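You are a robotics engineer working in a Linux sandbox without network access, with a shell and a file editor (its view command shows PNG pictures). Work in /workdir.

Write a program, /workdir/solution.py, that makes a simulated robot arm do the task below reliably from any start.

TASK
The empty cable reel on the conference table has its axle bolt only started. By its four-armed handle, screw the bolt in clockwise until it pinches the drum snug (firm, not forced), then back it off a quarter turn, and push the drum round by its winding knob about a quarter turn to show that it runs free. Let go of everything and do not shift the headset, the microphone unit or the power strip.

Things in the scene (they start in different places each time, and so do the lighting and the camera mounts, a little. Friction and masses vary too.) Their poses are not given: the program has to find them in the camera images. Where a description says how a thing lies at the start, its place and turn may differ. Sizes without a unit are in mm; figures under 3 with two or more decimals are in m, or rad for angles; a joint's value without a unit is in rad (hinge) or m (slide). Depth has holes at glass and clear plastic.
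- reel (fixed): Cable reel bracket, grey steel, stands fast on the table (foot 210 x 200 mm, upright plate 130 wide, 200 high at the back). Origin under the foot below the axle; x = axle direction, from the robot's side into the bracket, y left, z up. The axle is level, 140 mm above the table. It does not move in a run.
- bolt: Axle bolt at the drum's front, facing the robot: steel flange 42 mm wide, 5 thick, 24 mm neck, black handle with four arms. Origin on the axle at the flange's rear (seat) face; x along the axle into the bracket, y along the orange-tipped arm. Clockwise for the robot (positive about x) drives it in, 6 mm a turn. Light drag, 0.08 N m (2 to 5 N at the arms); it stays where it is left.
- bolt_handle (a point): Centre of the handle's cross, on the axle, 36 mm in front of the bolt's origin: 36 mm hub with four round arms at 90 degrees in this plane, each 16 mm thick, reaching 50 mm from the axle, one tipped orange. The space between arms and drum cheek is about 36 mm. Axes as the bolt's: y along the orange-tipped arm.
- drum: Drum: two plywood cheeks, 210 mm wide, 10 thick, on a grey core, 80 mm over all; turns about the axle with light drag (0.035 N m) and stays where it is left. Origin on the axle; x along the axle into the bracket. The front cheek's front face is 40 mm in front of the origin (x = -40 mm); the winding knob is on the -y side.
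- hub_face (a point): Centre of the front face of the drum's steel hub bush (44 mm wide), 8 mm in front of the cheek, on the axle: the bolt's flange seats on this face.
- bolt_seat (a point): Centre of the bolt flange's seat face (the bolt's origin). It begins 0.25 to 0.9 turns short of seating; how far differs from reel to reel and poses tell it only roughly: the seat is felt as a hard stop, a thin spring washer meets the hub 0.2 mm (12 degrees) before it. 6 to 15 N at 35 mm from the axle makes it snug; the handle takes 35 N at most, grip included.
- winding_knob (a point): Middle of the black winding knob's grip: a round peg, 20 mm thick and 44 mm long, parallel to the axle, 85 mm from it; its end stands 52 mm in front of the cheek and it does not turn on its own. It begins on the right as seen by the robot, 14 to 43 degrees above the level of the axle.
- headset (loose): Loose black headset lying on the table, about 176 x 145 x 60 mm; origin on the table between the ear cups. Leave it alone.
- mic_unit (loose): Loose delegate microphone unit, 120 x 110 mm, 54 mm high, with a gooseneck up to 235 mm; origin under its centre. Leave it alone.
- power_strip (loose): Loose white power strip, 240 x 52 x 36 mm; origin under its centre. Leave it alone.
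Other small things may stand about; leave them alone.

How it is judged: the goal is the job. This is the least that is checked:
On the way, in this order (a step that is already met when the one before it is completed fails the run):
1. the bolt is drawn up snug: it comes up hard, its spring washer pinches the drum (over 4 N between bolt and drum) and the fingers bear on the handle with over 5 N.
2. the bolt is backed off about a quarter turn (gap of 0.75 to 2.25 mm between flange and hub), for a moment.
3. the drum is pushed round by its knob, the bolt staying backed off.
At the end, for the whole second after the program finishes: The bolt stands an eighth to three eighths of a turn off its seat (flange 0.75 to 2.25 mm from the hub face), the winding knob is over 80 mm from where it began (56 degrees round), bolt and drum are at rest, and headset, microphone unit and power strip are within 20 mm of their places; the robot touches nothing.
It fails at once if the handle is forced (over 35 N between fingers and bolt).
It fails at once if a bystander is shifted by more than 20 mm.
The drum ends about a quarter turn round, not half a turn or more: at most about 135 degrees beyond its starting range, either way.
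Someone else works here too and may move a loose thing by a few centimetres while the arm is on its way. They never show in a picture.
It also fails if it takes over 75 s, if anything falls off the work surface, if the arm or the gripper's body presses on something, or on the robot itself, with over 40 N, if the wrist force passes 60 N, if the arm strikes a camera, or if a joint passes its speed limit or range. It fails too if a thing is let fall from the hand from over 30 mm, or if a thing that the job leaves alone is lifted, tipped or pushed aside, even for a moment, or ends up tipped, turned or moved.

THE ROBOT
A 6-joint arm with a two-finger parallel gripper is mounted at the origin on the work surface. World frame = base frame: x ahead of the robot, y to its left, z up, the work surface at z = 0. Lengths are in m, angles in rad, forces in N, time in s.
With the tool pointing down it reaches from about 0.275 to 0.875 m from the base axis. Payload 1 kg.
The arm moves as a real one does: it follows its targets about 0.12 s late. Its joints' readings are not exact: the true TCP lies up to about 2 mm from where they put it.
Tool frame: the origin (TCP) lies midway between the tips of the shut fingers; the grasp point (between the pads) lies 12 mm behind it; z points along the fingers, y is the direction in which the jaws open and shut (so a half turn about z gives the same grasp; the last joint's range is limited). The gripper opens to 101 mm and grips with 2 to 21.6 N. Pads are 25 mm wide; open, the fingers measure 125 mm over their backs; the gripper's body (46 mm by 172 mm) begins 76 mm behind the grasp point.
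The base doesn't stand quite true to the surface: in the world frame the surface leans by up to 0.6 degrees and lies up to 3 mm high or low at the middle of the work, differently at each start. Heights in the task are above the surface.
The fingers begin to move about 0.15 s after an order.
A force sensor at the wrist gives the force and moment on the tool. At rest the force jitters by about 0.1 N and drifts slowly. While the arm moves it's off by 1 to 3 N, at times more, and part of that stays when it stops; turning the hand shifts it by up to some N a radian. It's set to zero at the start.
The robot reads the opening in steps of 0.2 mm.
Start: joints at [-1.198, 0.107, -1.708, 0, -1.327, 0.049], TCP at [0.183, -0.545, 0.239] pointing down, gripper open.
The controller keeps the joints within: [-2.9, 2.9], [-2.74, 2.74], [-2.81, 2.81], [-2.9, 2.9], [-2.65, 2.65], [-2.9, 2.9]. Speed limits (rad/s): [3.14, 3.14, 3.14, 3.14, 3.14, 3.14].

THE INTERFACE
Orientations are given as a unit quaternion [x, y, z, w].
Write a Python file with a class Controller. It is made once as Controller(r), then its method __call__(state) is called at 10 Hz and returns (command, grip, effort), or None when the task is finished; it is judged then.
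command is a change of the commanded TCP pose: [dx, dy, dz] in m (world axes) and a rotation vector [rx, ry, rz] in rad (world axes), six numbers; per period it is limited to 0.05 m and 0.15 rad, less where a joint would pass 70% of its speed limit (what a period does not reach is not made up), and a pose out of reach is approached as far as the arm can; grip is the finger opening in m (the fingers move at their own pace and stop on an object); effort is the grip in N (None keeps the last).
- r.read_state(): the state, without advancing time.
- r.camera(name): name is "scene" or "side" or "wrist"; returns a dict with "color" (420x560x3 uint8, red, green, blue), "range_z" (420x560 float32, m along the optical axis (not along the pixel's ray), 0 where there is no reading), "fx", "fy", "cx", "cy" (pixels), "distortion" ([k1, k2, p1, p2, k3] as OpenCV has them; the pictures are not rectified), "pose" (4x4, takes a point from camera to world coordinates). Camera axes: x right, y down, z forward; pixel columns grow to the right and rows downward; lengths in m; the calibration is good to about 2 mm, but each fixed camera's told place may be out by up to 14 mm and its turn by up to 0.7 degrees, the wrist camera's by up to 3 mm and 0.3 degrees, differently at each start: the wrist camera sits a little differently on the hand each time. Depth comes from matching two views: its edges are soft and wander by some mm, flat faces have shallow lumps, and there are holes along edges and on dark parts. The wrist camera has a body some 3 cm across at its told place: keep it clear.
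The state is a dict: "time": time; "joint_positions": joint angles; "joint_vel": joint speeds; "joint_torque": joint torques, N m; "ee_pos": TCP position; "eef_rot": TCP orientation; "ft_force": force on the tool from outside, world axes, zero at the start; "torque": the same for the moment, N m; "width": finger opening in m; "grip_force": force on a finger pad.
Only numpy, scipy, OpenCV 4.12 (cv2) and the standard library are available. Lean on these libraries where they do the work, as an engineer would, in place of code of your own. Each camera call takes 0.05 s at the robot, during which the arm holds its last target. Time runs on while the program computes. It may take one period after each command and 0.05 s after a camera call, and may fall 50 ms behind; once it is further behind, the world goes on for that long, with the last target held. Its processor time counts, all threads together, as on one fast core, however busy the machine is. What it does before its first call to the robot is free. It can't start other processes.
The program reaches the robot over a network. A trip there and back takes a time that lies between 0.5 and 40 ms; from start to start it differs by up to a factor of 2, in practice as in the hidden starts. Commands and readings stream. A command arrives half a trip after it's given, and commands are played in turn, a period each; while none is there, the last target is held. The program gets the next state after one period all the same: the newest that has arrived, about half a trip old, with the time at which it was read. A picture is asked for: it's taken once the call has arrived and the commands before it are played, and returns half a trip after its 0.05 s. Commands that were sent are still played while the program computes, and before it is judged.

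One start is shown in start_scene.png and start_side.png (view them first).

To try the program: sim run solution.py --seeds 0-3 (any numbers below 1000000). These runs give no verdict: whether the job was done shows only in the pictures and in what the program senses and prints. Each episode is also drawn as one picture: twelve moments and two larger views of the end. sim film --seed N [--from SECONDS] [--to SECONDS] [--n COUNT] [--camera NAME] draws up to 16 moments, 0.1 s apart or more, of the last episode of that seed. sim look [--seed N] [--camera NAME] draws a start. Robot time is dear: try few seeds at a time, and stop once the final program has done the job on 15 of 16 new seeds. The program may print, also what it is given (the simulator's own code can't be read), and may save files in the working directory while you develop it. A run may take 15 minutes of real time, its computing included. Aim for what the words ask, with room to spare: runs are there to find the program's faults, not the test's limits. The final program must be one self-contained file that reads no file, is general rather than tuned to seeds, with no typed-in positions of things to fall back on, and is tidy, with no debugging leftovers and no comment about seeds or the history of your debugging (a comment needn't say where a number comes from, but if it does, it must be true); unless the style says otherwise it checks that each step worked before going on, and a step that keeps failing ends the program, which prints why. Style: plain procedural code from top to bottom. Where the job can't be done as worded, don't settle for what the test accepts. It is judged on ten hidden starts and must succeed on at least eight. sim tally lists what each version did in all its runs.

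View /workdir/start_scene.png

View /workdir/start_side.png

```bash
cd /workdir; ls -la; sim --help; nproc; python3 -c "import numpy,scipy,cv2;print(numpy.__version__,scipy.__version__,cv2.__version__)"; python3 -c "import matplotlib"
```

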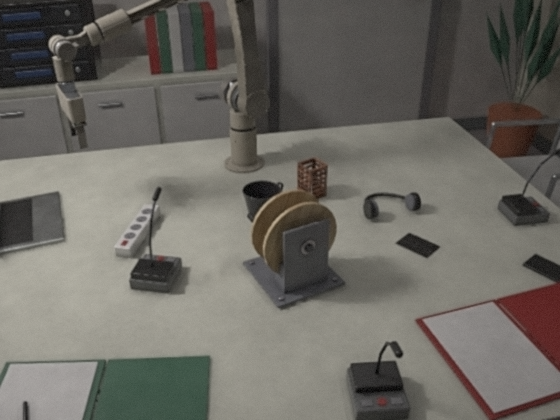

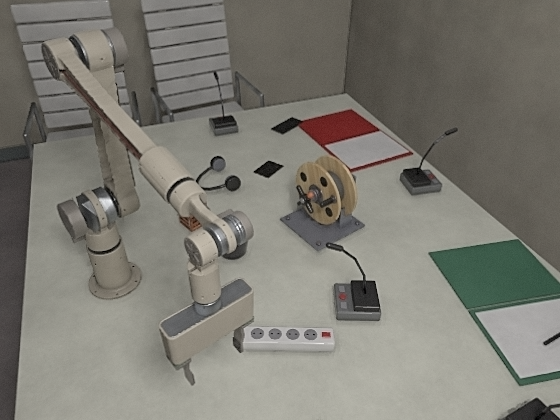

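```text
total 636
drwxr-xr-x  3 agent agent   4096 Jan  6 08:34 .
drwxr-xr-x 23 root  root    4096 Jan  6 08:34 ..
drwxr-xr-x  2 agent agent   4096 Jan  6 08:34 pics
-rw-r--r--  1 agent agent 311859 Jan  1  1970 start_scene.png
-rw-r--r--  1 agent agent 321032 Jan  1  1970 start_side.png
usage: sim [-h] {run,look,film,tally} ...

positional arguments:
  {run,look,film,tally}

options:
  -h, --help            show this help message and exit
4
2.3.5 1.16.1 4.12.0
Traceback (most recent call last):
  File "<string>", line 1, in <module>
    import matplotlib
ModuleNotFoundError: No module named 'matplotlib'
```

```bash
cd /workdir; for c in run look film tally; do sim $c --help; done; ls pics; for s in 0 1 2 3 4 5; do sim look --seed $s --camera side; done; sim look --seed 0 --camera wrist
```

```text
usage: sim run [-h] [--seeds SEEDS] [--film] program

positional arguments:
  program

options:
  -h, --help     show this help message and exit
  --seeds SEEDS
  --film
usage: sim look [-h] [--seed SEED] [--camera CAMERA]

options:
  -h, --help       show this help message and exit
  --seed SEED
  --camera CAMERA
usage: sim film [-h] [--seed SEED] [--from START] [--to STOP] [--n N]
                [--camera CAMERA]

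options:
  -h, --help       show this help message and exit
  --seed SEED
  --from START
  --to STOP
  --n N
  --camera CAMERA
usage: sim tally [-h] [program]

positional arguments:
  program

options:
  -h, --help  show this help message and exit
picture: /workdir/pics/look_1.png
picture: /workdir/pics/look_2.png
picture: /workdir/pics/look_3.png
picture: /workdir/pics/look_4.png
picture: /workdir/pics/look_5.png
picture: /workdir/pics/look_6.png
picture: /workdir/pics/look_7.png
```

```bash
cd /workdir; python3 -c "
import cv2,numpy as np
I=[cv2.imread(f'pics/look_{i}.png') for i in range(1,8)]
print([i.shape for i in I])
cv2.imwrite('m.png',np.vstack([np.hstack(I[:3]),np.hstack(I[3:6])]))"
```

View /workdir/m.png

View /workdir/pics/look_7.png

```text
[(420, 560, 3), (420, 560, 3), (420, 560, 3), (420, 560, 3), (420, 560, 3), (420, 560, 3), (420, 560, 3)]
```

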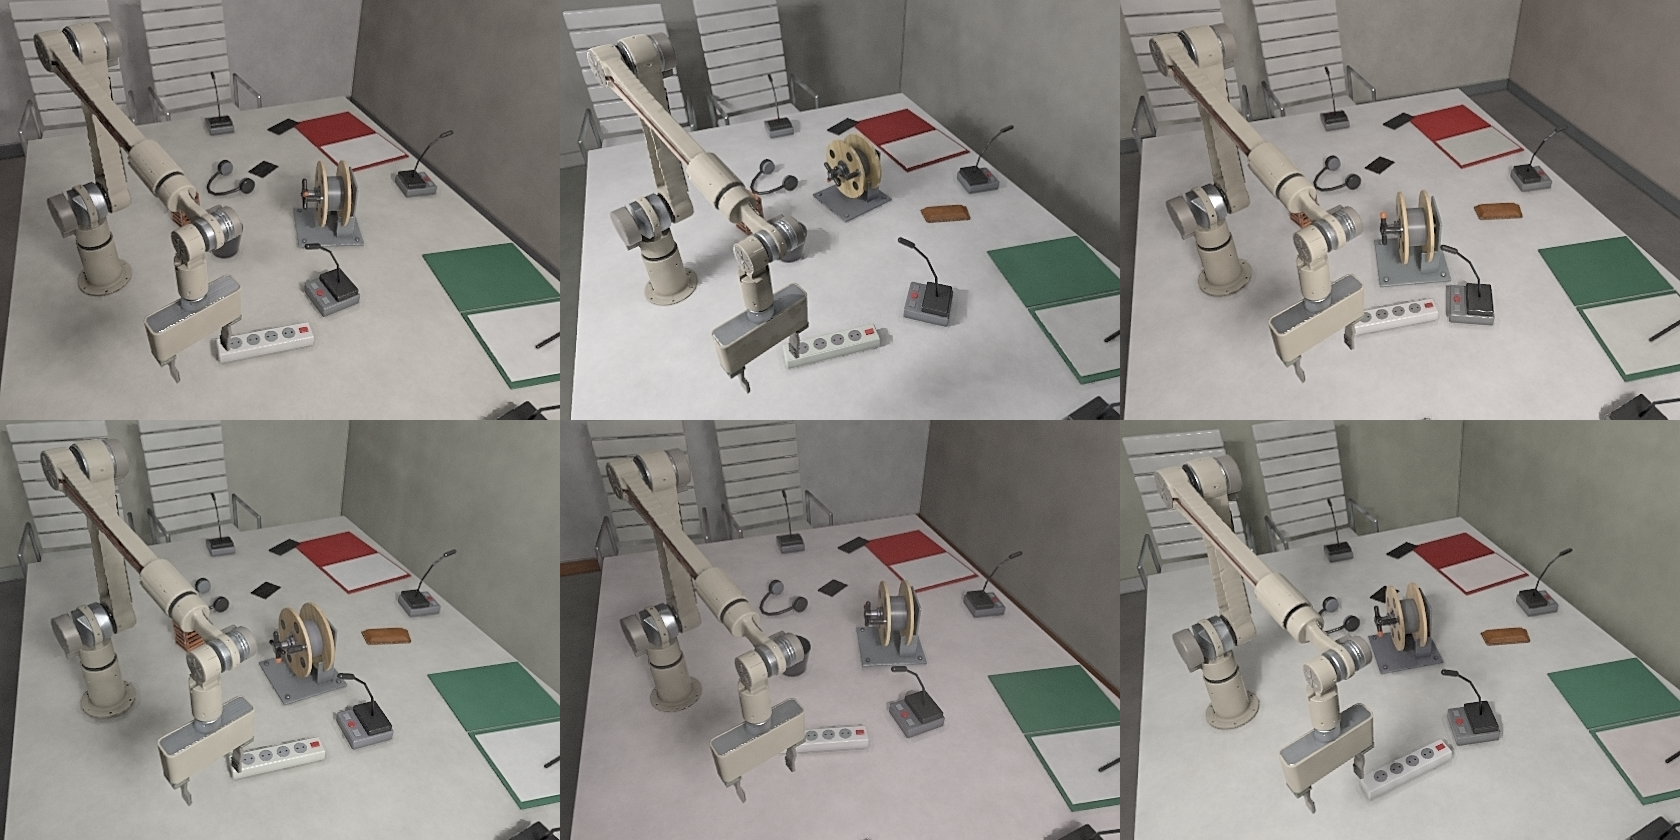

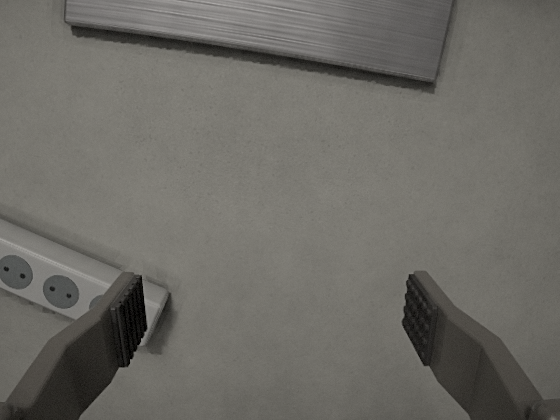

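```bash
cd /workdir; mkdir -p d; cat > p0.py <<'E'
import numpy as np,pickle,time,os
from scipy.spatial.transform import Rotation as R
class Controller:
    def __init__(s,r):
        s.r=r; s.k=0; s.log=[]
        s.c={n:r.camera(n) for n in('scene','side','wrist')}
        s.n=len(os.listdir('d'))
        print(r.read_state())
        for n,c in s.c.items(): print(n,{k:v for k,v in c.items() if k not in('color','range_z')})
        s.cm=[[0,0,.02,0,0,0]]*8+[[.02,.02,0,0,0,.05]]*12+[[0,0,0,0,-.1,0]]*10+[[0,0,0,.08,0,0]]*8+[[0,0,0,0,0,.08]]*8+[[0,0,0,0,0,0]]*5
    def __call__(s,st):
        s.log.append(st)
        if s.k>=len(s.cm):
            pickle.dump((s.c,s.log),open(f'd/p0_{s.n}.pkl','wb')); return None
        s.k+=1
        return np.array(s.cm[s.k-1],float),0.1 if s.k<20 else 0.0,10
E
sim run p0.py --seeds 0
```

```text
seed 0: ran (6.61 s)
  peaks (forces smoothed over 0.04 s; joint_speed as a share of its limit): {'wrist_N': 3.96, 'joint_speed': 0.42}
  printed:
    {'time': 0.1917, 'joint_positions': array([-1.1979553 ,  0.1160259 , -1.72164018,  0.00260258, -1.32671644,
            0.0489903 ]), 'joint_vel': array([ 0.00188703,  0.00160991, -0.00348901,  0.0030215 , -0.00223975,
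           -0.00015162]), 'joint_torque': array([-8.76470086e-02, -1.64062320e+01,  1.36132079e+01, -5.83565819e-01,
           -5.13555410e-02, -8.84953766e-04]), 'ee_pos': array([ 0.18135982, -0.53891477,  0.2257501 ]), 'eef_rot': array([ 0.81161034, -0.58408666, -0.00888136, -0.00724882]), 'ft_force': array([-0.079487  ,  0.16667113,  0.26770669]), 'torque': array([0.0068065 , 0.00116259, 0.00544803]), 'grip_force': 0.0, 'width': 0.10076}
    scene {'fx': 559.9402534310703, 'fy': 559.9402534310703, 'cx': 268.44512796302973, 'cy': 203.83009624261632, 'distortion': array([-0.07787902,  0.        ,  0.        ,  0.        ,  0.        ]), 'pose': array([[ 0.18223395,  0.52091134, -0.83393175,  1.81427166],
           [ 0.98313634, -0.08334529,  0.16277747, -0.24533305],
           [ 0.01528834, -0.84953219, -0.52731521,  0.97148893],
           [ 0.        ,  0.        ,  0.        ,  1.        ]])}
    side {'fx': 472.87447570019185, 'fy': 472.87447570019185, 'cx': 275.3035621969959, 'cy': 206.23890010425364, 'distortion': array([0.02877147, 0.        , 0.        , 0.        , 0.        ]), 'pose': array([[ 0.94042343, -0.20251958,  0.27311096,  0.12321453],
           [-0.34000177, -0.55635282,  0.75820205, -1.10468406],
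           [-0.00160471, -0.80588917, -0.59206424,  0.98987768],
           [ 0.        ,  0.        ,  0.        ,  1.        ]])}
    wrist {'fx': 422.92560866862925, 'fy': 422.92560866862925, 'cx': 274.89163515600984, 'cy': 214.38253510325444, 'distortion': array([-0.09810111,  0.        ,  0.        ,  0.        ,  0.        ]), 'pose': array([[-9.48768404e-01, -3.00622025e-01, -9.72877828e-02,
             2.05100543e-01],
           [-3.15971298e-01,  9.01885237e-01,  2.94559262e-01,
            -6.15974653e-01],
           [-8.08587084e-04,  3.10208668e-01, -9.50668148e-01,
             3.71627150e-01],
           [ 0.00000000e+00,  0.00000000e+00,  0.00000000e+00,
             1.00000000e+00]])}
seed 0 drawn, picture: /workdir/pics/film_1_0.png
1 run
```

View /workdir/pics/film_1_0.png

```bash
cd /workdir; cat > a0.py <<'E'
import pickle,numpy as np
from scipy.spatial.transform import Rotation as R
np.set_printoptions(precision=4,suppress=True,linewidth=200)
c,L=pickle.load(open('d/p0_0.pkl','rb'))
for s in L: print(round(s['time'],2),s['joint_positions'],s['ee_pos'],s['ft_force'].round(2),s['torque'].round(3),s['width'],s['grip_force'])
T=np.eye(4);T[:3,:3]=R.from_quat(L[0]['eef_rot']).as_matrix();T[:3,3]=L[0]['ee_pos']
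print(T,np.linalg.inv(T)@c['wrist']['pose'])
E
python3 a0.py
```

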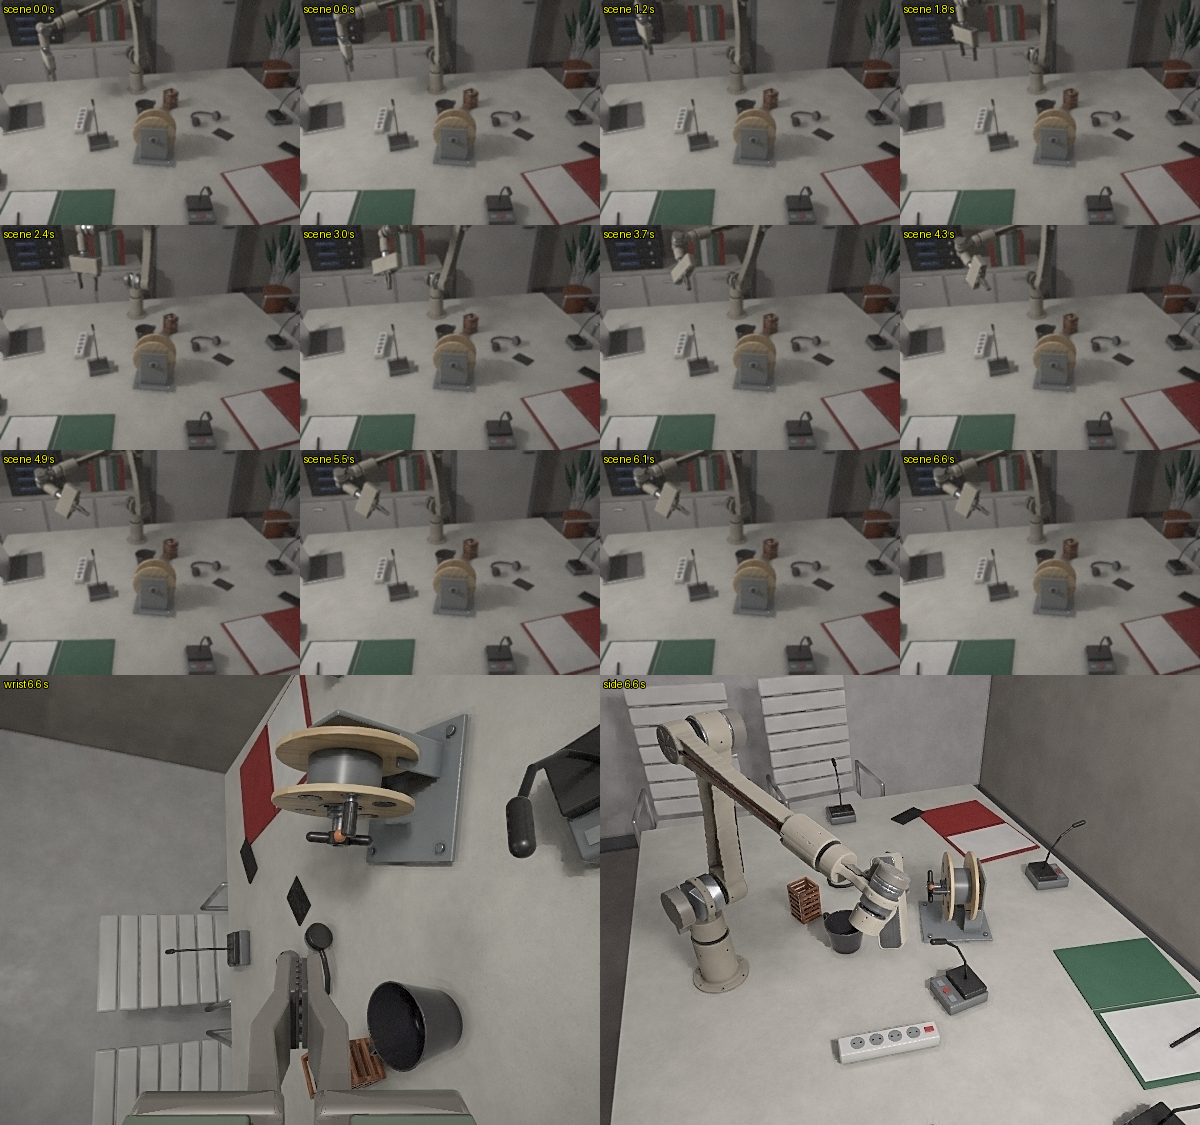

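```text
0.19 [-1.198   0.116  -1.7216  0.0026 -1.3267  0.049 ] [ 0.1814 -0.5389  0.2258] [-0.08  0.17  0.27] [0.007 0.001 0.005] 0.10076 0.0
0.29 [-1.198   0.117  -1.7223  0.003  -1.3295  0.049 ] [ 0.181  -0.5378  0.2249] [ 0.36 -0.67 -1.59] [-0.034 -0.011  0.001] 0.10076 0.0
0.39 [-1.1981  0.1102 -1.7056  0.0025 -1.3559  0.049 ] [ 0.1807 -0.5375  0.2376] [-1.86  0.55 -1.18] [0.056 0.021 0.004] 0.10032 0.0
0.49 [-1.1979  0.0939 -1.6691  0.0009 -1.3883  0.049 ] [ 0.1825 -0.543   0.2664] [0.53 0.22 1.52] [-0.015 -0.006  0.001] 0.10010000000000001 0.0
0.59 [-1.198   0.0857 -1.641   0.0013 -1.425   0.049 ] [ 0.1825 -0.543   0.2863] [-1.33  0.5  -1.14] [ 0.016  0.002 -0.   ] 0.10010000000000001 0.0
0.69 [-1.198   0.0801 -1.6122  0.0013 -1.4615  0.049 ] [ 0.1824 -0.5427  0.3051] [-1.03  0.68 -0.57] [0.025 0.012 0.011] 0.10010000000000001 0.0
0.79 [-1.1979  0.0748 -1.5792  0.0012 -1.4979  0.049 ] [ 0.1826 -0.5432  0.3261] [-0.62  0.62 -0.91] [ 0.012 -0.007 -0.001] 0.10010000000000001 0.0
0.89 [-1.198   0.0723 -1.5457  0.0012 -1.5344  0.049 ] [ 0.1827 -0.5433  0.3458] [-0.44 -0.6  -1.35] [ 0.02   0.016 -0.003] 0.10010000000000001 0.0
0.99 [-1.198   0.0715 -1.5101  0.0013 -1.571   0.049 ] [ 0.1827 -0.5435  0.3657] [-0.13  0.55 -0.78] [ 0.014  0.003 -0.002] 0.10010000000000001 0.0
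1.09 [-1.197   0.0704 -1.4753 -0.0008 -1.6031  0.0491] [ 0.1829 -0.5441  0.3855] [-1.3  -0.95  1.1 ] [-0.073  0.083 -0.009] 0.10010000000000001 0.0
1.19 [-1.1666  0.0497 -1.4806 -0.0004 -1.6169  0.0464] [ 0.1962 -0.5306  0.3944] [-0.44  0.12  0.15] [0.041 0.063 0.   ] 0.10010000000000001 0.0
1.29 [-1.1201  0.0235 -1.505   0.0011 -1.6183  0.044 ] [ 0.2164 -0.5112  0.3957] [-1.86 -0.57 -0.33] [ 0.011  0.049 -0.004] 0.10010000000000001 0.0
1.39 [-1.0704 -0.001  -1.5296  0.002  -1.6184  0.043 ] [ 0.237  -0.4908  0.3957] [-0.01  1.3  -0.65] [ 0.032 -0.017  0.005] 0.10010000000000001 0.0
1.49 [-1.0201 -0.0227 -1.5506  0.0013 -1.6188  0.043 ] [ 0.2565 -0.4708  0.396 ] [-0.11  0.82  0.06] [0.014 0.026 0.007] 0.10010000000000001 0.0
1.59 [-0.9677 -0.041  -1.5682  0.0016 -1.6193  0.0449] [ 0.2767 -0.4506  0.3961] [-1.02  1.25  0.42] [0.031 0.018 0.005] 0.10010000000000001 0.0
1.69 [-0.9147 -0.0556 -1.5821  0.0016 -1.6198  0.048 ] [ 0.2966 -0.4306  0.3963] [-0.58 -0.38 -0.94] [0.019 0.026 0.006] 0.10010000000000001 0.0
1.79 [-0.8607 -0.0666 -1.5924  0.0015 -1.6202  0.0519] [ 0.3165 -0.4106  0.3963] [-2.08  0.65 -0.9 ] [0.017 0.03  0.005] 0.10010000000000001 0.0
1.89 [-0.8061 -0.0738 -1.5992  0.0016 -1.6205  0.0565] [ 0.3364 -0.3906  0.3964] [0.54 0.19 0.11] [0.013 0.034 0.011] 0.10010000000000001 0.0
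1.99 [-0.7513 -0.0772 -1.6023  0.0015 -1.6207  0.0613] [ 0.3563 -0.3707  0.3964] [-0.71  0.64 -0.  ] [0.016 0.033 0.001] 0.10010000000000001 0.0
2.09 [-0.6964 -0.0771 -1.6024  0.0015 -1.6204  0.0661] [ 0.3761 -0.3506  0.3963] [-0.73  0.02 -0.28] [0.005 0.019 0.006] 0.10010000000000001 0.0
2.19 [-0.642  -0.0737 -1.6001  0.0016 -1.6207  0.0705] [ 0.3955 -0.3302  0.3958] [-2.    0.14 -0.62] [0.    0.027 0.008] 0.10010000000000001 0.0
2.29 [-0.5916 -0.0685 -1.5961  0.0085 -1.6124  0.0712] [ 0.4164 -0.3106  0.3951] [1.68 2.25 1.03] [ 0.116 -0.069  0.009] 0.09834 0.0
2.39 [-0.5959 -0.1029 -1.6307  0.0448 -1.5637  0.0505] [ 0.4217 -0.3036  0.3929] [-2.19 -0.42 -1.8 ] [0.018 0.166 0.009] 0.08668000000000001 0.0
2.49 [-0.6259 -0.1606 -1.6776  0.1021 -1.4935  0.015 ] [ 0.4232 -0.3025  0.3968] [-1.46  0.52 -0.36] [0.054 0.098 0.016] 0.07282 0.0
2.59 [-0.6652 -0.2173 -1.7325  0.1674 -1.4225 -0.0303] [ 0.4221 -0.3029  0.3971] [-1.82 -0.45 -0.31] [-0.008  0.225  0.001] 0.05852 0.0
2.69 [-0.7072 -0.2714 -1.7888  0.2433 -1.3545 -0.0851] [ 0.4216 -0.3023  0.3967] [-1.56  0.03 -0.79] [0.009 0.294 0.004] 0.04422 0.0
2.79 [-0.7527 -0.3223 -1.8438  0.3284 -1.2906 -0.1499] [ 0.4214 -0.3021  0.3972] [-0.7   0.35 -1.16] [0.017 0.336 0.006] 0.029920000000000002 0.0
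2.89 [-0.8013 -0.3687 -1.8991  0.4235 -1.2333 -0.2252] [ 0.4213 -0.3019  0.397 ] [-1.   -1.01 -0.17] [-0.     0.392  0.008] 0.01562 0.0
2.99 [-0.8524 -0.4101 -1.9535  0.5293 -1.1845 -0.3113] [ 0.4213 -0.3015  0.3969] [-1.14 -1.04 -0.54] [0.001 0.457 0.001] 0.0030800000000000003 0.0
3.09 [-0.9056 -0.4459 -2.007   0.6452 -1.1457 -0.4077] [ 0.4214 -0.3013  0.3968] [-0.72  1.22 -0.35] [0.014 0.501 0.008] 0.00044 0.0
3.19 [-0.96   -0.475  -2.0596  0.77   -1.1183 -0.5131] [ 0.4215 -0.3012  0.3967] [-0.93 -0.67 -0.44] [ 0.001  0.551 -0.009] 0.00044 0.0
3.29 [-1.0121 -0.4948 -2.1079  0.8909 -1.1085 -0.6106] [ 0.4207 -0.3007  0.3953] [-1.3   0.11 -1.63] [0.006 0.639 0.015] 0.00044 0.0
3.39 [-1.044  -0.4786 -2.1123  0.9495 -1.1367 -0.6235] [ 0.4203 -0.3014  0.3941] [-1.1  -0.36 -0.74] [-0.017  0.615  0.001] 0.00044 0.0
3.49 [-1.0654 -0.448  -2.094   0.9803 -1.1819 -0.5966] [ 0.4209 -0.3018  0.3957] [-0.32  0.91 -0.77] [-0.025  0.569  0.026] 0.00044 0.0
3.59 [-1.0843 -0.4136 -2.0746  1.0035 -1.2288 -0.5602] [ 0.421  -0.3023  0.3953] [-0.94  0.58 -0.57] [-0.064  0.59   0.017] 0.00044 0.0
3.69 [-1.1013 -0.3796 -2.0556  1.0262 -1.2749 -0.5214] [ 0.4211 -0.3025  0.3954] [-0.8  -0.25 -0.11] [-0.096  0.583  0.018] 0.00044 0.0
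3.79 [-1.1171 -0.3459 -2.0381  1.0487 -1.3194 -0.4816] [ 0.4212 -0.3026  0.3953] [-0.62 -0.2   0.18] [-0.109  0.572  0.02 ] 0.00044 0.0
3.89 [-1.1317 -0.3127 -2.022   1.0716 -1.3621 -0.4412] [ 0.4213 -0.3027  0.3952] [-0.38  0.35 -0.48] [-0.136  0.567  0.02 ] 0.00044 0.0
3.99 [-1.1452 -0.2801 -2.0074  1.0948 -1.4032 -0.4002] [ 0.4214 -0.3029  0.3951] [-0.8   1.04  0.79] [-0.161  0.554  0.03 ] 0.00044 0.0
4.09 [-1.1569 -0.247  -1.9928  1.115  -1.4453 -0.3665] [ 0.421  -0.3024  0.3945] [-0.87  0.01  0.32] [-0.178  0.57   0.02 ] 0.00044 0.0
4.19 [-1.1603 -0.1975 -1.9564  1.1164 -1.5017 -0.3798] [ 0.4214 -0.3027  0.3947] [-0.25 -0.74  0.65] [-0.224  0.537  0.004] 0.00044 0.0
4.29 [-1.1584 -0.142  -1.9089  1.1058 -1.5639 -0.4132] [ 0.4214 -0.3035  0.3951] [-1.37  0.35  0.61] [-0.25   0.524  0.028] 0.00044 0.0
4.39 [-1.1523 -0.0864 -1.8596  1.0912 -1.6249 -0.4489] [ 0.4214 -0.304   0.3948] [-1.78  0.69  0.35] [-0.3    0.512  0.036] 0.00044 0.0
4.49 [-1.1428 -0.0327 -1.8094  1.0746 -1.6842 -0.4833] [ 0.4216 -0.3043  0.3947] [-1.28  0.62  0.16] [-0.335  0.464  0.029] 0.00044 0.0
4.59 [-1.1308  0.0193 -1.759   1.0564 -1.7419 -0.5163] [ 0.4217 -0.3046  0.3946] [-1.05 -0.04 -0.1 ] [-0.382  0.439  0.037] 0.00044 0.0
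4.69 [-1.1166  0.0695 -1.7084  1.0371 -1.7982 -0.548 ] [ 0.4218 -0.3047  0.3945] [-2.1  -0.96  0.82] [-0.405  0.411  0.047] 0.00044 0.0
4.79 [-1.1006  0.1179 -1.6579  1.0168 -1.853  -0.5789] [ 0.4219 -0.3049  0.3943] [-2.04 -0.48  0.22] [-0.439  0.377  0.057] 0.00044 0.0
4.89 [-1.0838  0.1628 -1.6102  0.9982 -1.9013 -0.6065] [ 0.4229 -0.3056  0.394 ] [-1.19 -0.86  1.47] [-0.437  0.312  0.027] 0.00044 0.0
4.99 [-1.0777  0.1789 -1.5955  0.9913 -1.9214 -0.6165] [ 0.4223 -0.3048  0.3931] [-1.78 -0.25  0.05] [-0.49   0.363  0.1  ] 0.00044 0.0
5.09 [-1.0768  0.1784 -1.5893  0.9918 -1.9263 -0.6189] [ 0.4225 -0.3049  0.3964] [-2.09 -0.24  0.27] [-0.463  0.317  0.051] 0.00044 0.0
5.19 [-1.0771  0.1783 -1.5877  0.9924 -1.9271 -0.6193] [ 0.4226 -0.3052  0.3973] [-2.04 -0.98  0.52] [-0.477  0.326  0.045] 0.00044 0.0
5.29 [-1.0769  0.1784 -1.5878  0.993  -1.9277 -0.6194] [ 0.4226 -0.3049  0.3974] [-1.81 -0.61  0.43] [-0.481  0.325  0.047] 0.00044 0.0
[[ 0.3175 -0.9482 -0.0059  0.1814]
 [-0.948  -0.3176  0.0221 -0.5389]
 [-0.0229 -0.0014 -0.9997  0.2258]
 [ 0.      0.      0.      1.    ]] [[-0.0017 -0.9575 -0.2884  0.0773]
 [ 1.     -0.0018  0.      0.0018]
 [-0.0005 -0.2884  0.9575 -0.1477]
 [ 0.      0.      0.      1.    ]]
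```

```bash
cd /workdir; cat > a1.py <<'E'
import pickle,numpy as np
from scipy.spatial.transform import Rotation as R
from scipy.optimize import least_squares
np.set_printoptions(precision=4,suppress=True,linewidth=200)
c,L=pickle.load(open('d/p0_0.pkl','rb'))
Q=np.array([s['joint_positions'] for s in L]);P=np.array([s['ee_pos'] for s in L]);Rr=R.from_quat([s['eef_rot'] for s in L])
import itertools
best=[]
for sg in itertools.product([1,-1],repeat=5):
  for ax in 'zx':
    Rs=R.from_euler('z',Q[:,0])*R.from_euler('y',sg[0]*Q[:,1])*R.from_euler('y',sg[1]*Q[:,2])*R.from_euler(ax,sg[2]*Q[:,3])*R.from_euler('y',sg[3]*Q[:,4])*R.from_euler(ax,sg[4]*Q[:,5])
    E=Rs.inv()*Rr
    best.append(((E*E.mean().inv()).magnitude().max(),sg,ax,E.mean().as_matrix()))
best.sort(key=lambda b:b[0])
for b in best[:3]:print(b)
_,sg,ax,E=best[0]
Rs=[R.from_euler('z',Q[:,0])]
for a,s,i in zip(['y','y',ax,'y',ax],sg,range(1,6)):Rs.append(Rs[-1]*R.from_euler(a,s*Q[:,i]))
M=[r.as_matrix() for r in Rs]
cols=[np.tile([0,0,1.],(len(Q),1)),M[0][:,:,0],M[0][:,:,1],M[1][:,:,0],M[1][:,:,2],M[2][:,:,0],M[2][:,:,2],M[3][:,:,1],M[4][:,:,0],M[4][:,:,2],M[5][:,:,0],M[5][:,:,1]]
A=np.stack([c.ravel() for c in cols],1)
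x=np.linalg.lstsq(A,P.ravel(),rcond=None)[0];print(x,abs(A@x-P.ravel()).max())
E
python3 a1.py
```

```text
(np.float64(5.564434162046496e-16), (1, -1, 1, -1, 1), 'z', array([[-1., -0.,  0.],
       [ 0., -1., -0.],
       [ 0.,  0.,  1.]]))
(np.float64(0.480981431949415), (-1, 1, -1, -1, -1), 'z', array([[ 0.9919, -0.1065, -0.0685],
       [-0.1039, -0.9937,  0.0413],
       [-0.0725, -0.0338, -0.9968]]))
(np.float64(0.6871739070213243), (1, 1, -1, 1, 1), 'z', array([[-0.9673,  0.2407,  0.0794],
       [-0.2356, -0.9694,  0.0687],
       [ 0.0935,  0.0477,  0.9945]]))
[ 0.2654  0.      0.0127  0.      0.4095  0.      0.5468 -0.0409 -0.      0.3021  0.      0.    ] 4.746203430272544e-15
```

```bash
cd /workdir; cat > p1.py <<'E'
import numpy as np,pickle,os
class Controller:
    def __init__(s,r):
        c={n:r.camera(n) for n in('scene','side')}
        k=int(c['side']['color'].sum())
        pickle.dump(c,open(f'd/c_{k}.pkl','wb')); print(k)
    def __call__(s,st): return None
E
sim run p1.py --seeds 1-7 | grep -v -e peaks -e printed -e drawn
cat > u.py <<'E'
import numpy as np,cv2,pickle,glob
np.set_printoptions(precision=4,suppress=True,linewidth=200)
def cloud(c):
    h,w=c['range_z'].shape
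    K=np.array([[c['fx'],0,c['cx']],[0,c['fy'],c['cy']],[0,0,1]])
    g=np.stack(np.meshgrid(np.arange(w),np.arange(h)),-1).astype(np.float32).reshape(-1,1,2)
    n=cv2.undistortPoints(g,K,c['distortion']).reshape(h,w,2)
    p=np.dstack([n,np.ones((h,w))])*c['range_z'][...,None]
    return p@c['pose'][:3,:3].T+c['pose'][:3,3]
E
cat > a2.py <<'E'
from u import *
fs=sorted(glob.glob('d/c_*'),key=lambda f:__import__('os').path.getmtime(f))
cs=[pickle.load(open('d/p0_0.pkl','rb'))[0]]+[pickle.load(open(f,'rb')) for f in fs]
pickle.dump(cs,open('d/all.pkl','wb'))
T=[]
for c in cs:
    im=np.zeros((450,450,3),np.uint8)
    P=np.vstack([cloud(c[n])[c[n]['range_z']>0] for n in('scene','side')]);C=np.vstack([c[n]['color'][c[n]['range_z']>0] for n in('scene','side')])
    m=(P[:,2]<.26)&(P[:,2]>.02)&(P[:,0]>.1)&(P[:,0]<.99)&(abs(P[:,1])<.44);P=P[m];C=C[m];o=P[:,2].argsort();P=P[o];C=C[o]
    col=cv2.applyColorMap((P[:,2]/.26*255).astype(np.uint8)[:,None],cv2.COLORMAP_JET)[:,0]
    im[::50]=70;im[:,25::50]=70
    im[((1-P[:,0])*500).astype(int),((.45-P[:,1])*500).astype(int)]=col
    T.append(im)
cv2.imwrite('m.png',np.vstack([np.hstack(T[:4]),np.hstack(T[4:])]))
E
python3 a2.py
```

View /workdir/m.png

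```text
seed 1: ran (1.42 s)
    101180896
seed 2: ran (1.42 s)
    100449205
seed 3: ran (1.42 s)
    98197486
seed 4: ran (1.42 s)
    88554241
seed 5: ran (1.42 s)
    100733826
seed 6: ran (1.42 s)
    91290377
seed 7: ran (1.42 s)
    93619978
7 run
```

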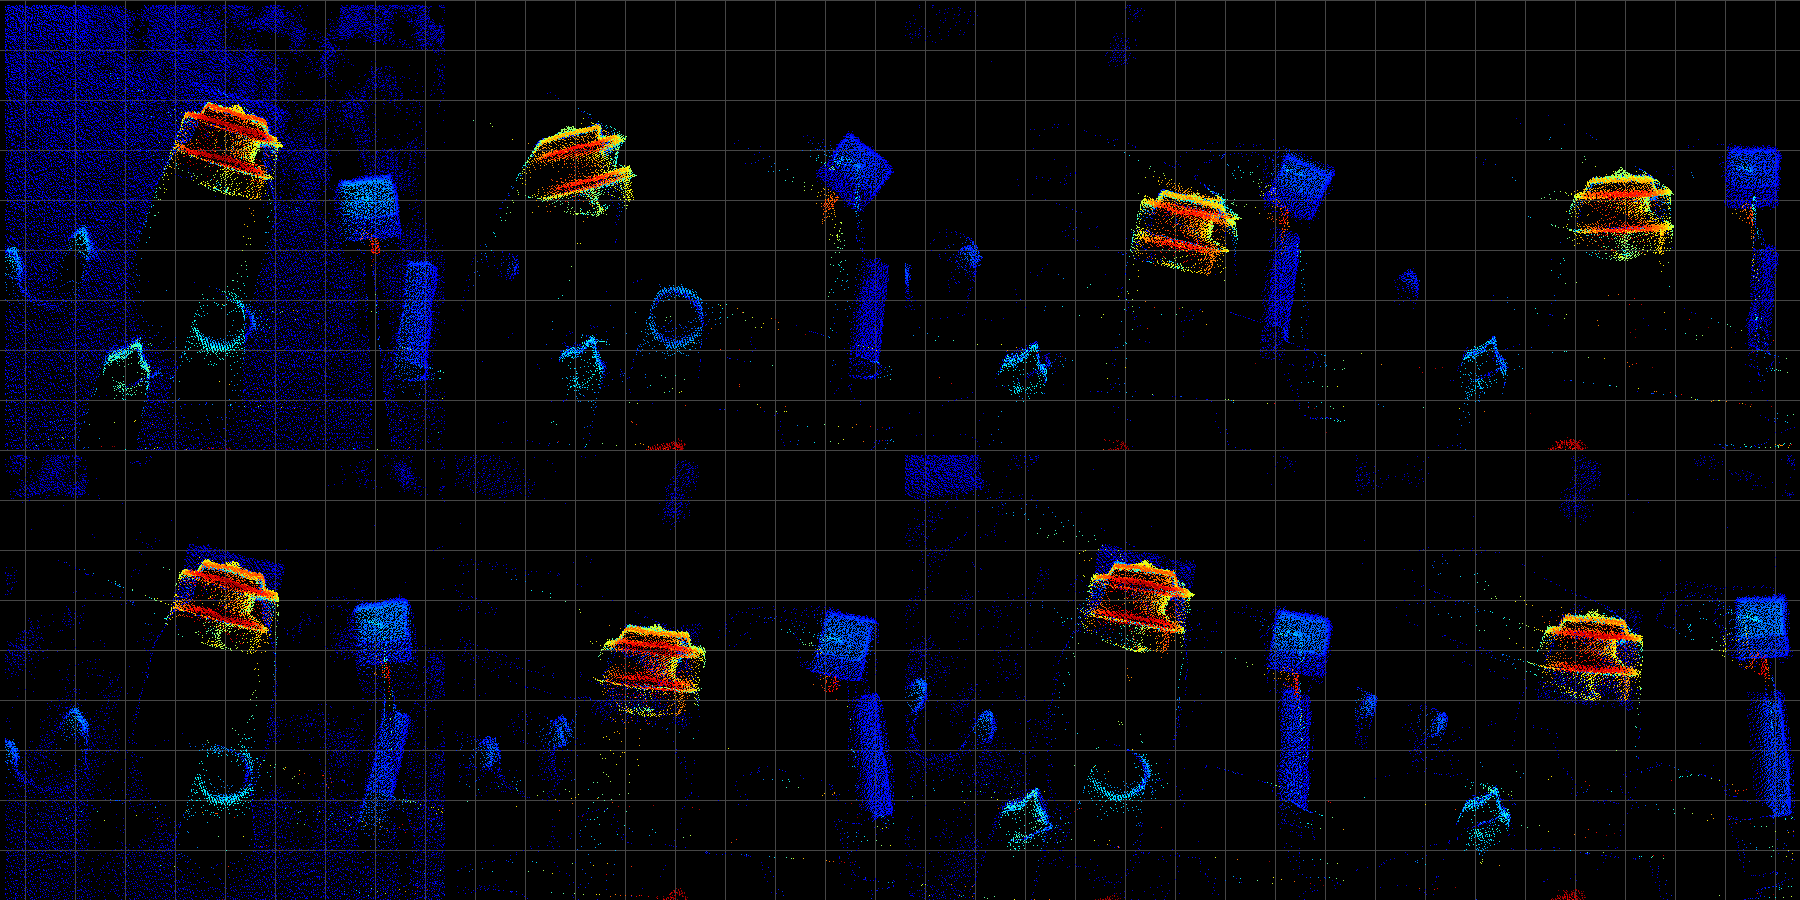

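```bash
cd /workdir; cat > k.py <<'E'
import numpy as np
from scipy.spatial.transform import Rotation as Rot
from scipy.optimize import least_squares
def fk(q):
    a=Rot.from_euler('z',q[0]);b=a*Rot.from_euler('y',q[1]);c=b*Rot.from_euler('YZ',[-q[2],q[3]]);d=c*Rot.from_euler('YZ',[-q[4],q[5]+np.pi])
    return a.apply([0,.0127,.2654])+b.apply([0,0,.4095])+c.apply([0,-.0409,.5468])+d.apply([0,0,.3021]),d
def ik(p,R,q0):
    def f(q):
        a,b=fk(q);return np.r_[a-p,.3*(b*R.inv()).as_rotvec()]
    return least_squares(f,q0).x
if __name__=='__main__':
  print(fk([-1.198,0.107,-1.708,0,-1.327,0.049])[0])
  D=Rot.from_matrix(np.diag([-1,1,-1]))
  for r in(.46,.64):
   for pitch in(10,20):
    for roll in(0,20,30):
      o=[]
      for yaw in(-20,-10,0,10,20):
        R=Rot.from_euler('ZXY',[yaw,-roll,-pitch],degrees=True)*D
        q=ik(np.array([r,0,.17]),R,[0,0,-2,0,-1,3.14]);o.append(np.degrees([q[3],q[4],q[5]-np.pi]).round().astype(int).tolist())
      print(r,pitch,roll,o)
E
python3 k.py
```

```text
[ 0.1828678  -0.54501803  0.23825075]
0.46 10 0 [[-5, -60, 29], [-3, -59, 17], [-1, -59, 4], [1, -59, -8], [4, -60, -20]]
0.46 10 20 [[-23, -70, 45], [-24, -67, 36], [-25, -63, 27], [-24, -60, 16], [-23, -56, 5]]
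0.46 10 30 [[-30, -76, 50], [-32, -72, 43], [-34, -67, 35], [-36, -63, 27], [-36, -58, 17]]
0.46 20 0 [[-13, -52, 36], [-8, -50, 21], [-2, -50, 6], [4, -50, -10], [9, -52, -26]]
0.46 20 20 [[-31, -64, 52], [-32, -59, 42], [-30, -55, 31], [-28, -50, 18], [-23, -46, 3]]
0.46 20 30 [[-38, -70, 56], [-40, -65, 49], [-41, -60, 40], [-41, -54, 30], [-39, -48, 18]]
0.64 10 0 [[-5, -59, 27], [-3, -59, 15], [-1, -59, 3], [2, -59, -9], [4, -59, -21]]
0.64 10 20 [[-24, -70, 40], [-24, -66, 31], [-25, -61, 22], [-24, -57, 12], [-22, -53, 1]]
0.64 10 30 [[-31, -76, 44], [-33, -71, 37], [-35, -65, 29], [-36, -59, 21], [-36, -53, 12]]
0.64 20 0 [[-12, -48, 33], [-7, -47, 19], [-1, -46, 4], [4, -47, -11], [9, -49, -26]]
0.64 20 20 [[-32, -61, 46], [-32, -55, 37], [-30, -50, 26], [-28, -45, 14], [-23, -41, 0]]
0.64 20 30 [[-39, -68, 50], [-41, -61, 43], [-42, -55, 35], [-42, -48, 26], [-41, -41, 15]]
```

```bash
cd /workdir; cat > a3.py <<'E'
from u import *
from scipy.optimize import least_squares
from scipy.spatial import cKDTree
cs=pickle.load(open('d/all.pkl','rb'))
T=[]
for c in cs:
    PP=[];row=[]
    for n in('scene','side'):
        P=cloud(c[n]);h=cv2.cvtColor(cv2.GaussianBlur(c[n]['color'],(3,3),0),cv2.COLOR_RGB2HSV)
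        m=(h[...,0]>=10)&(h[...,0]<=28)&(h[...,1]>70)&(h[...,2]>40)
        r=np.hypot(P[...,0],P[...,1])
        g=m&(c[n]['range_z']>0)&(P[...,2]>.11)&(P[...,2]<.28)&(r>.35)&(r<.95)&(P[...,0]>.2)
        im=c[n]['color'][...,::-1].copy();im[m]=(255,0,0);im[g]=(0,0,255);row.append(im[60:340,100:460])
        PP.append(P[g])
        print(n,g.sum(),np.percentile(h[g],[10,50,90],axis=0).T.ravel())
    T.append(np.vstack(row))
    for P in PP+[np.vstack(PP)]:
        def f(x):
            d=P-[x[0],x[1],x[3]];a=d[:,0]*np.cos(x[2])+d[:,1]*np.sin(x[2]);b=-d[:,0]*np.sin(x[2])+d[:,1]*np.cos(x[2])
            return np.r_[abs(a)-.035,np.maximum(np.hypot(b,d[:,2])-.103,0),(x[3]-.14)*5]
        m=np.median(P,0)
        s=min((least_squares(f,[m[0]+dx,m[1],np.arctan2(m[1],m[0])+dy,.14],loss='cauchy',f_scale=.006) for dx in(-.035,0,.035) for dy in(-.3,0,.3)),key=lambda s:s.cost)
        print('  ',s.x,np.degrees(s.x[2]-np.arctan2(s.x[1],s.x[0])).round(),(abs(s.fun[:len(P)])<.01).mean())
cv2.imwrite('m.png',np.vstack([np.hstack(T[:4]),np.hstack(T[4:])]))
E
python3 a3.py
```

View /workdir/m.png

```text
scene 1272 [ 16.  17.  18.  71.  82.  90.  92. 100. 113.]
side 334 [ 11.   16.   17.   73.   83.   98.   60.   93.  131.7]
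   [ 0.7165  0.0006 -0.2798  0.1625] -16.0 0.8121069182389937
   [ 0.7036 -0.0075 -0.3112  0.14  ] -17.0 0.6976047904191617
   [ 0.7129 -0.0074 -0.3045  0.1638] -17.0 0.7297633872976339
scene 2193 [ 17.  18.  19.  76.  87. 109.  56.  72.  83.]
side 856 [ 19.  19.  20.  73.  79.  89.  69. 134. 162.]
   [0.6709 0.1905 0.2621 0.14  ] -1.0 0.948016415868673
   [0.6609 0.1752 0.2609 0.14  ] 0.0 0.9310747663551402
   [0.6695 0.1901 0.2619 0.14  ] -1.0 0.7507379468678255
scene 1838 [ 16.  17.  18.  73.  79.  91.  85.  96. 109.]
side 242 [ 16.1  17.   18.   72.   78.   94.   73.  121.  159.8]
   [ 0.5408 -0.1188 -0.2427  0.14  ] -2.0 0.8705114254624592
   [ 0.537  -0.1708 -0.2201  0.14  ] 5.0 0.7644628099173554
   [ 0.5404 -0.1252 -0.2219  0.14  ] 0.0 0.8552884615384615
scene 2140 [ 16.   17.   18.   75.   84.  118.   67.   80.  106.1]
side 573 [ 17.  17.  18.  72.  78.  86. 103. 115. 134.]
   [ 0.5773 -0.092   0.0348  0.1399] 11.0 0.866822429906542
   [ 0.5738 -0.0902  0.0367  0.14  ] 11.0 0.9860383944153578
   [ 0.5764 -0.0915  0.0319  0.1399] 11.0 0.8942130482860302
scene 1842 [ 16.  17.  18.  71.  77.  93.  81.  92. 106.]
side 107 [ 17.   17.   18.   72.   76.   83.   50.  101.  123.4]
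   [ 0.7005 -0.002  -0.2483  0.1543] -14.0 0.9033659066232356
   [ 0.6761 -0.0583 -0.333   0.14  ] -14.0 0.6822429906542056
   [ 0.7004 -0.0019 -0.2512  0.1543] -14.0 0.8742945100051308
scene 2065 [ 15.  16.  17.  74.  82. 104.  66.  81.  97.]
side 171 [ 15.  16.  17.  71.  75.  95.  53. 140. 164.]
   [ 0.5738  0.0424 -0.1079  0.1437] -10.0 0.8808716707021792
   [ 0.5601  0.0415 -0.1334  0.1403] -12.0 0.672514619883041
   [ 0.5737  0.0424 -0.11    0.1439] -11.0 0.8264758497316637
scene 2637 [ 14.  15.  16.  73.  79.  91.  84.  99. 115.]
side 150 [ 15.   16.   17.   71.   76.   82.  102.9 114.  130.1]
   [ 0.6995 -0.0235 -0.1727  0.1542] -8.0 0.8850967007963595
   [ 0.6816 -0.0439 -0.125   0.14  ] -3.0 0.96
   [ 0.6991 -0.0243 -0.1778  0.1537] -8.0 0.8518119842124148
scene 2186 [ 15.  15.  16.  74.  78.  84. 106. 123. 136.]
side 965 [ 14.   15.   16.   76.   94.  112.   60.4  92.  118. ]
   [ 0.5972 -0.034  -0.0863  0.1408] -2.0 0.8796889295516926
   [ 0.5935 -0.0217 -0.0771  0.153 ] -2.0 0.8870466321243523
   [ 0.596  -0.0294 -0.0871  0.1508] -2.0 0.8819422405585529
```

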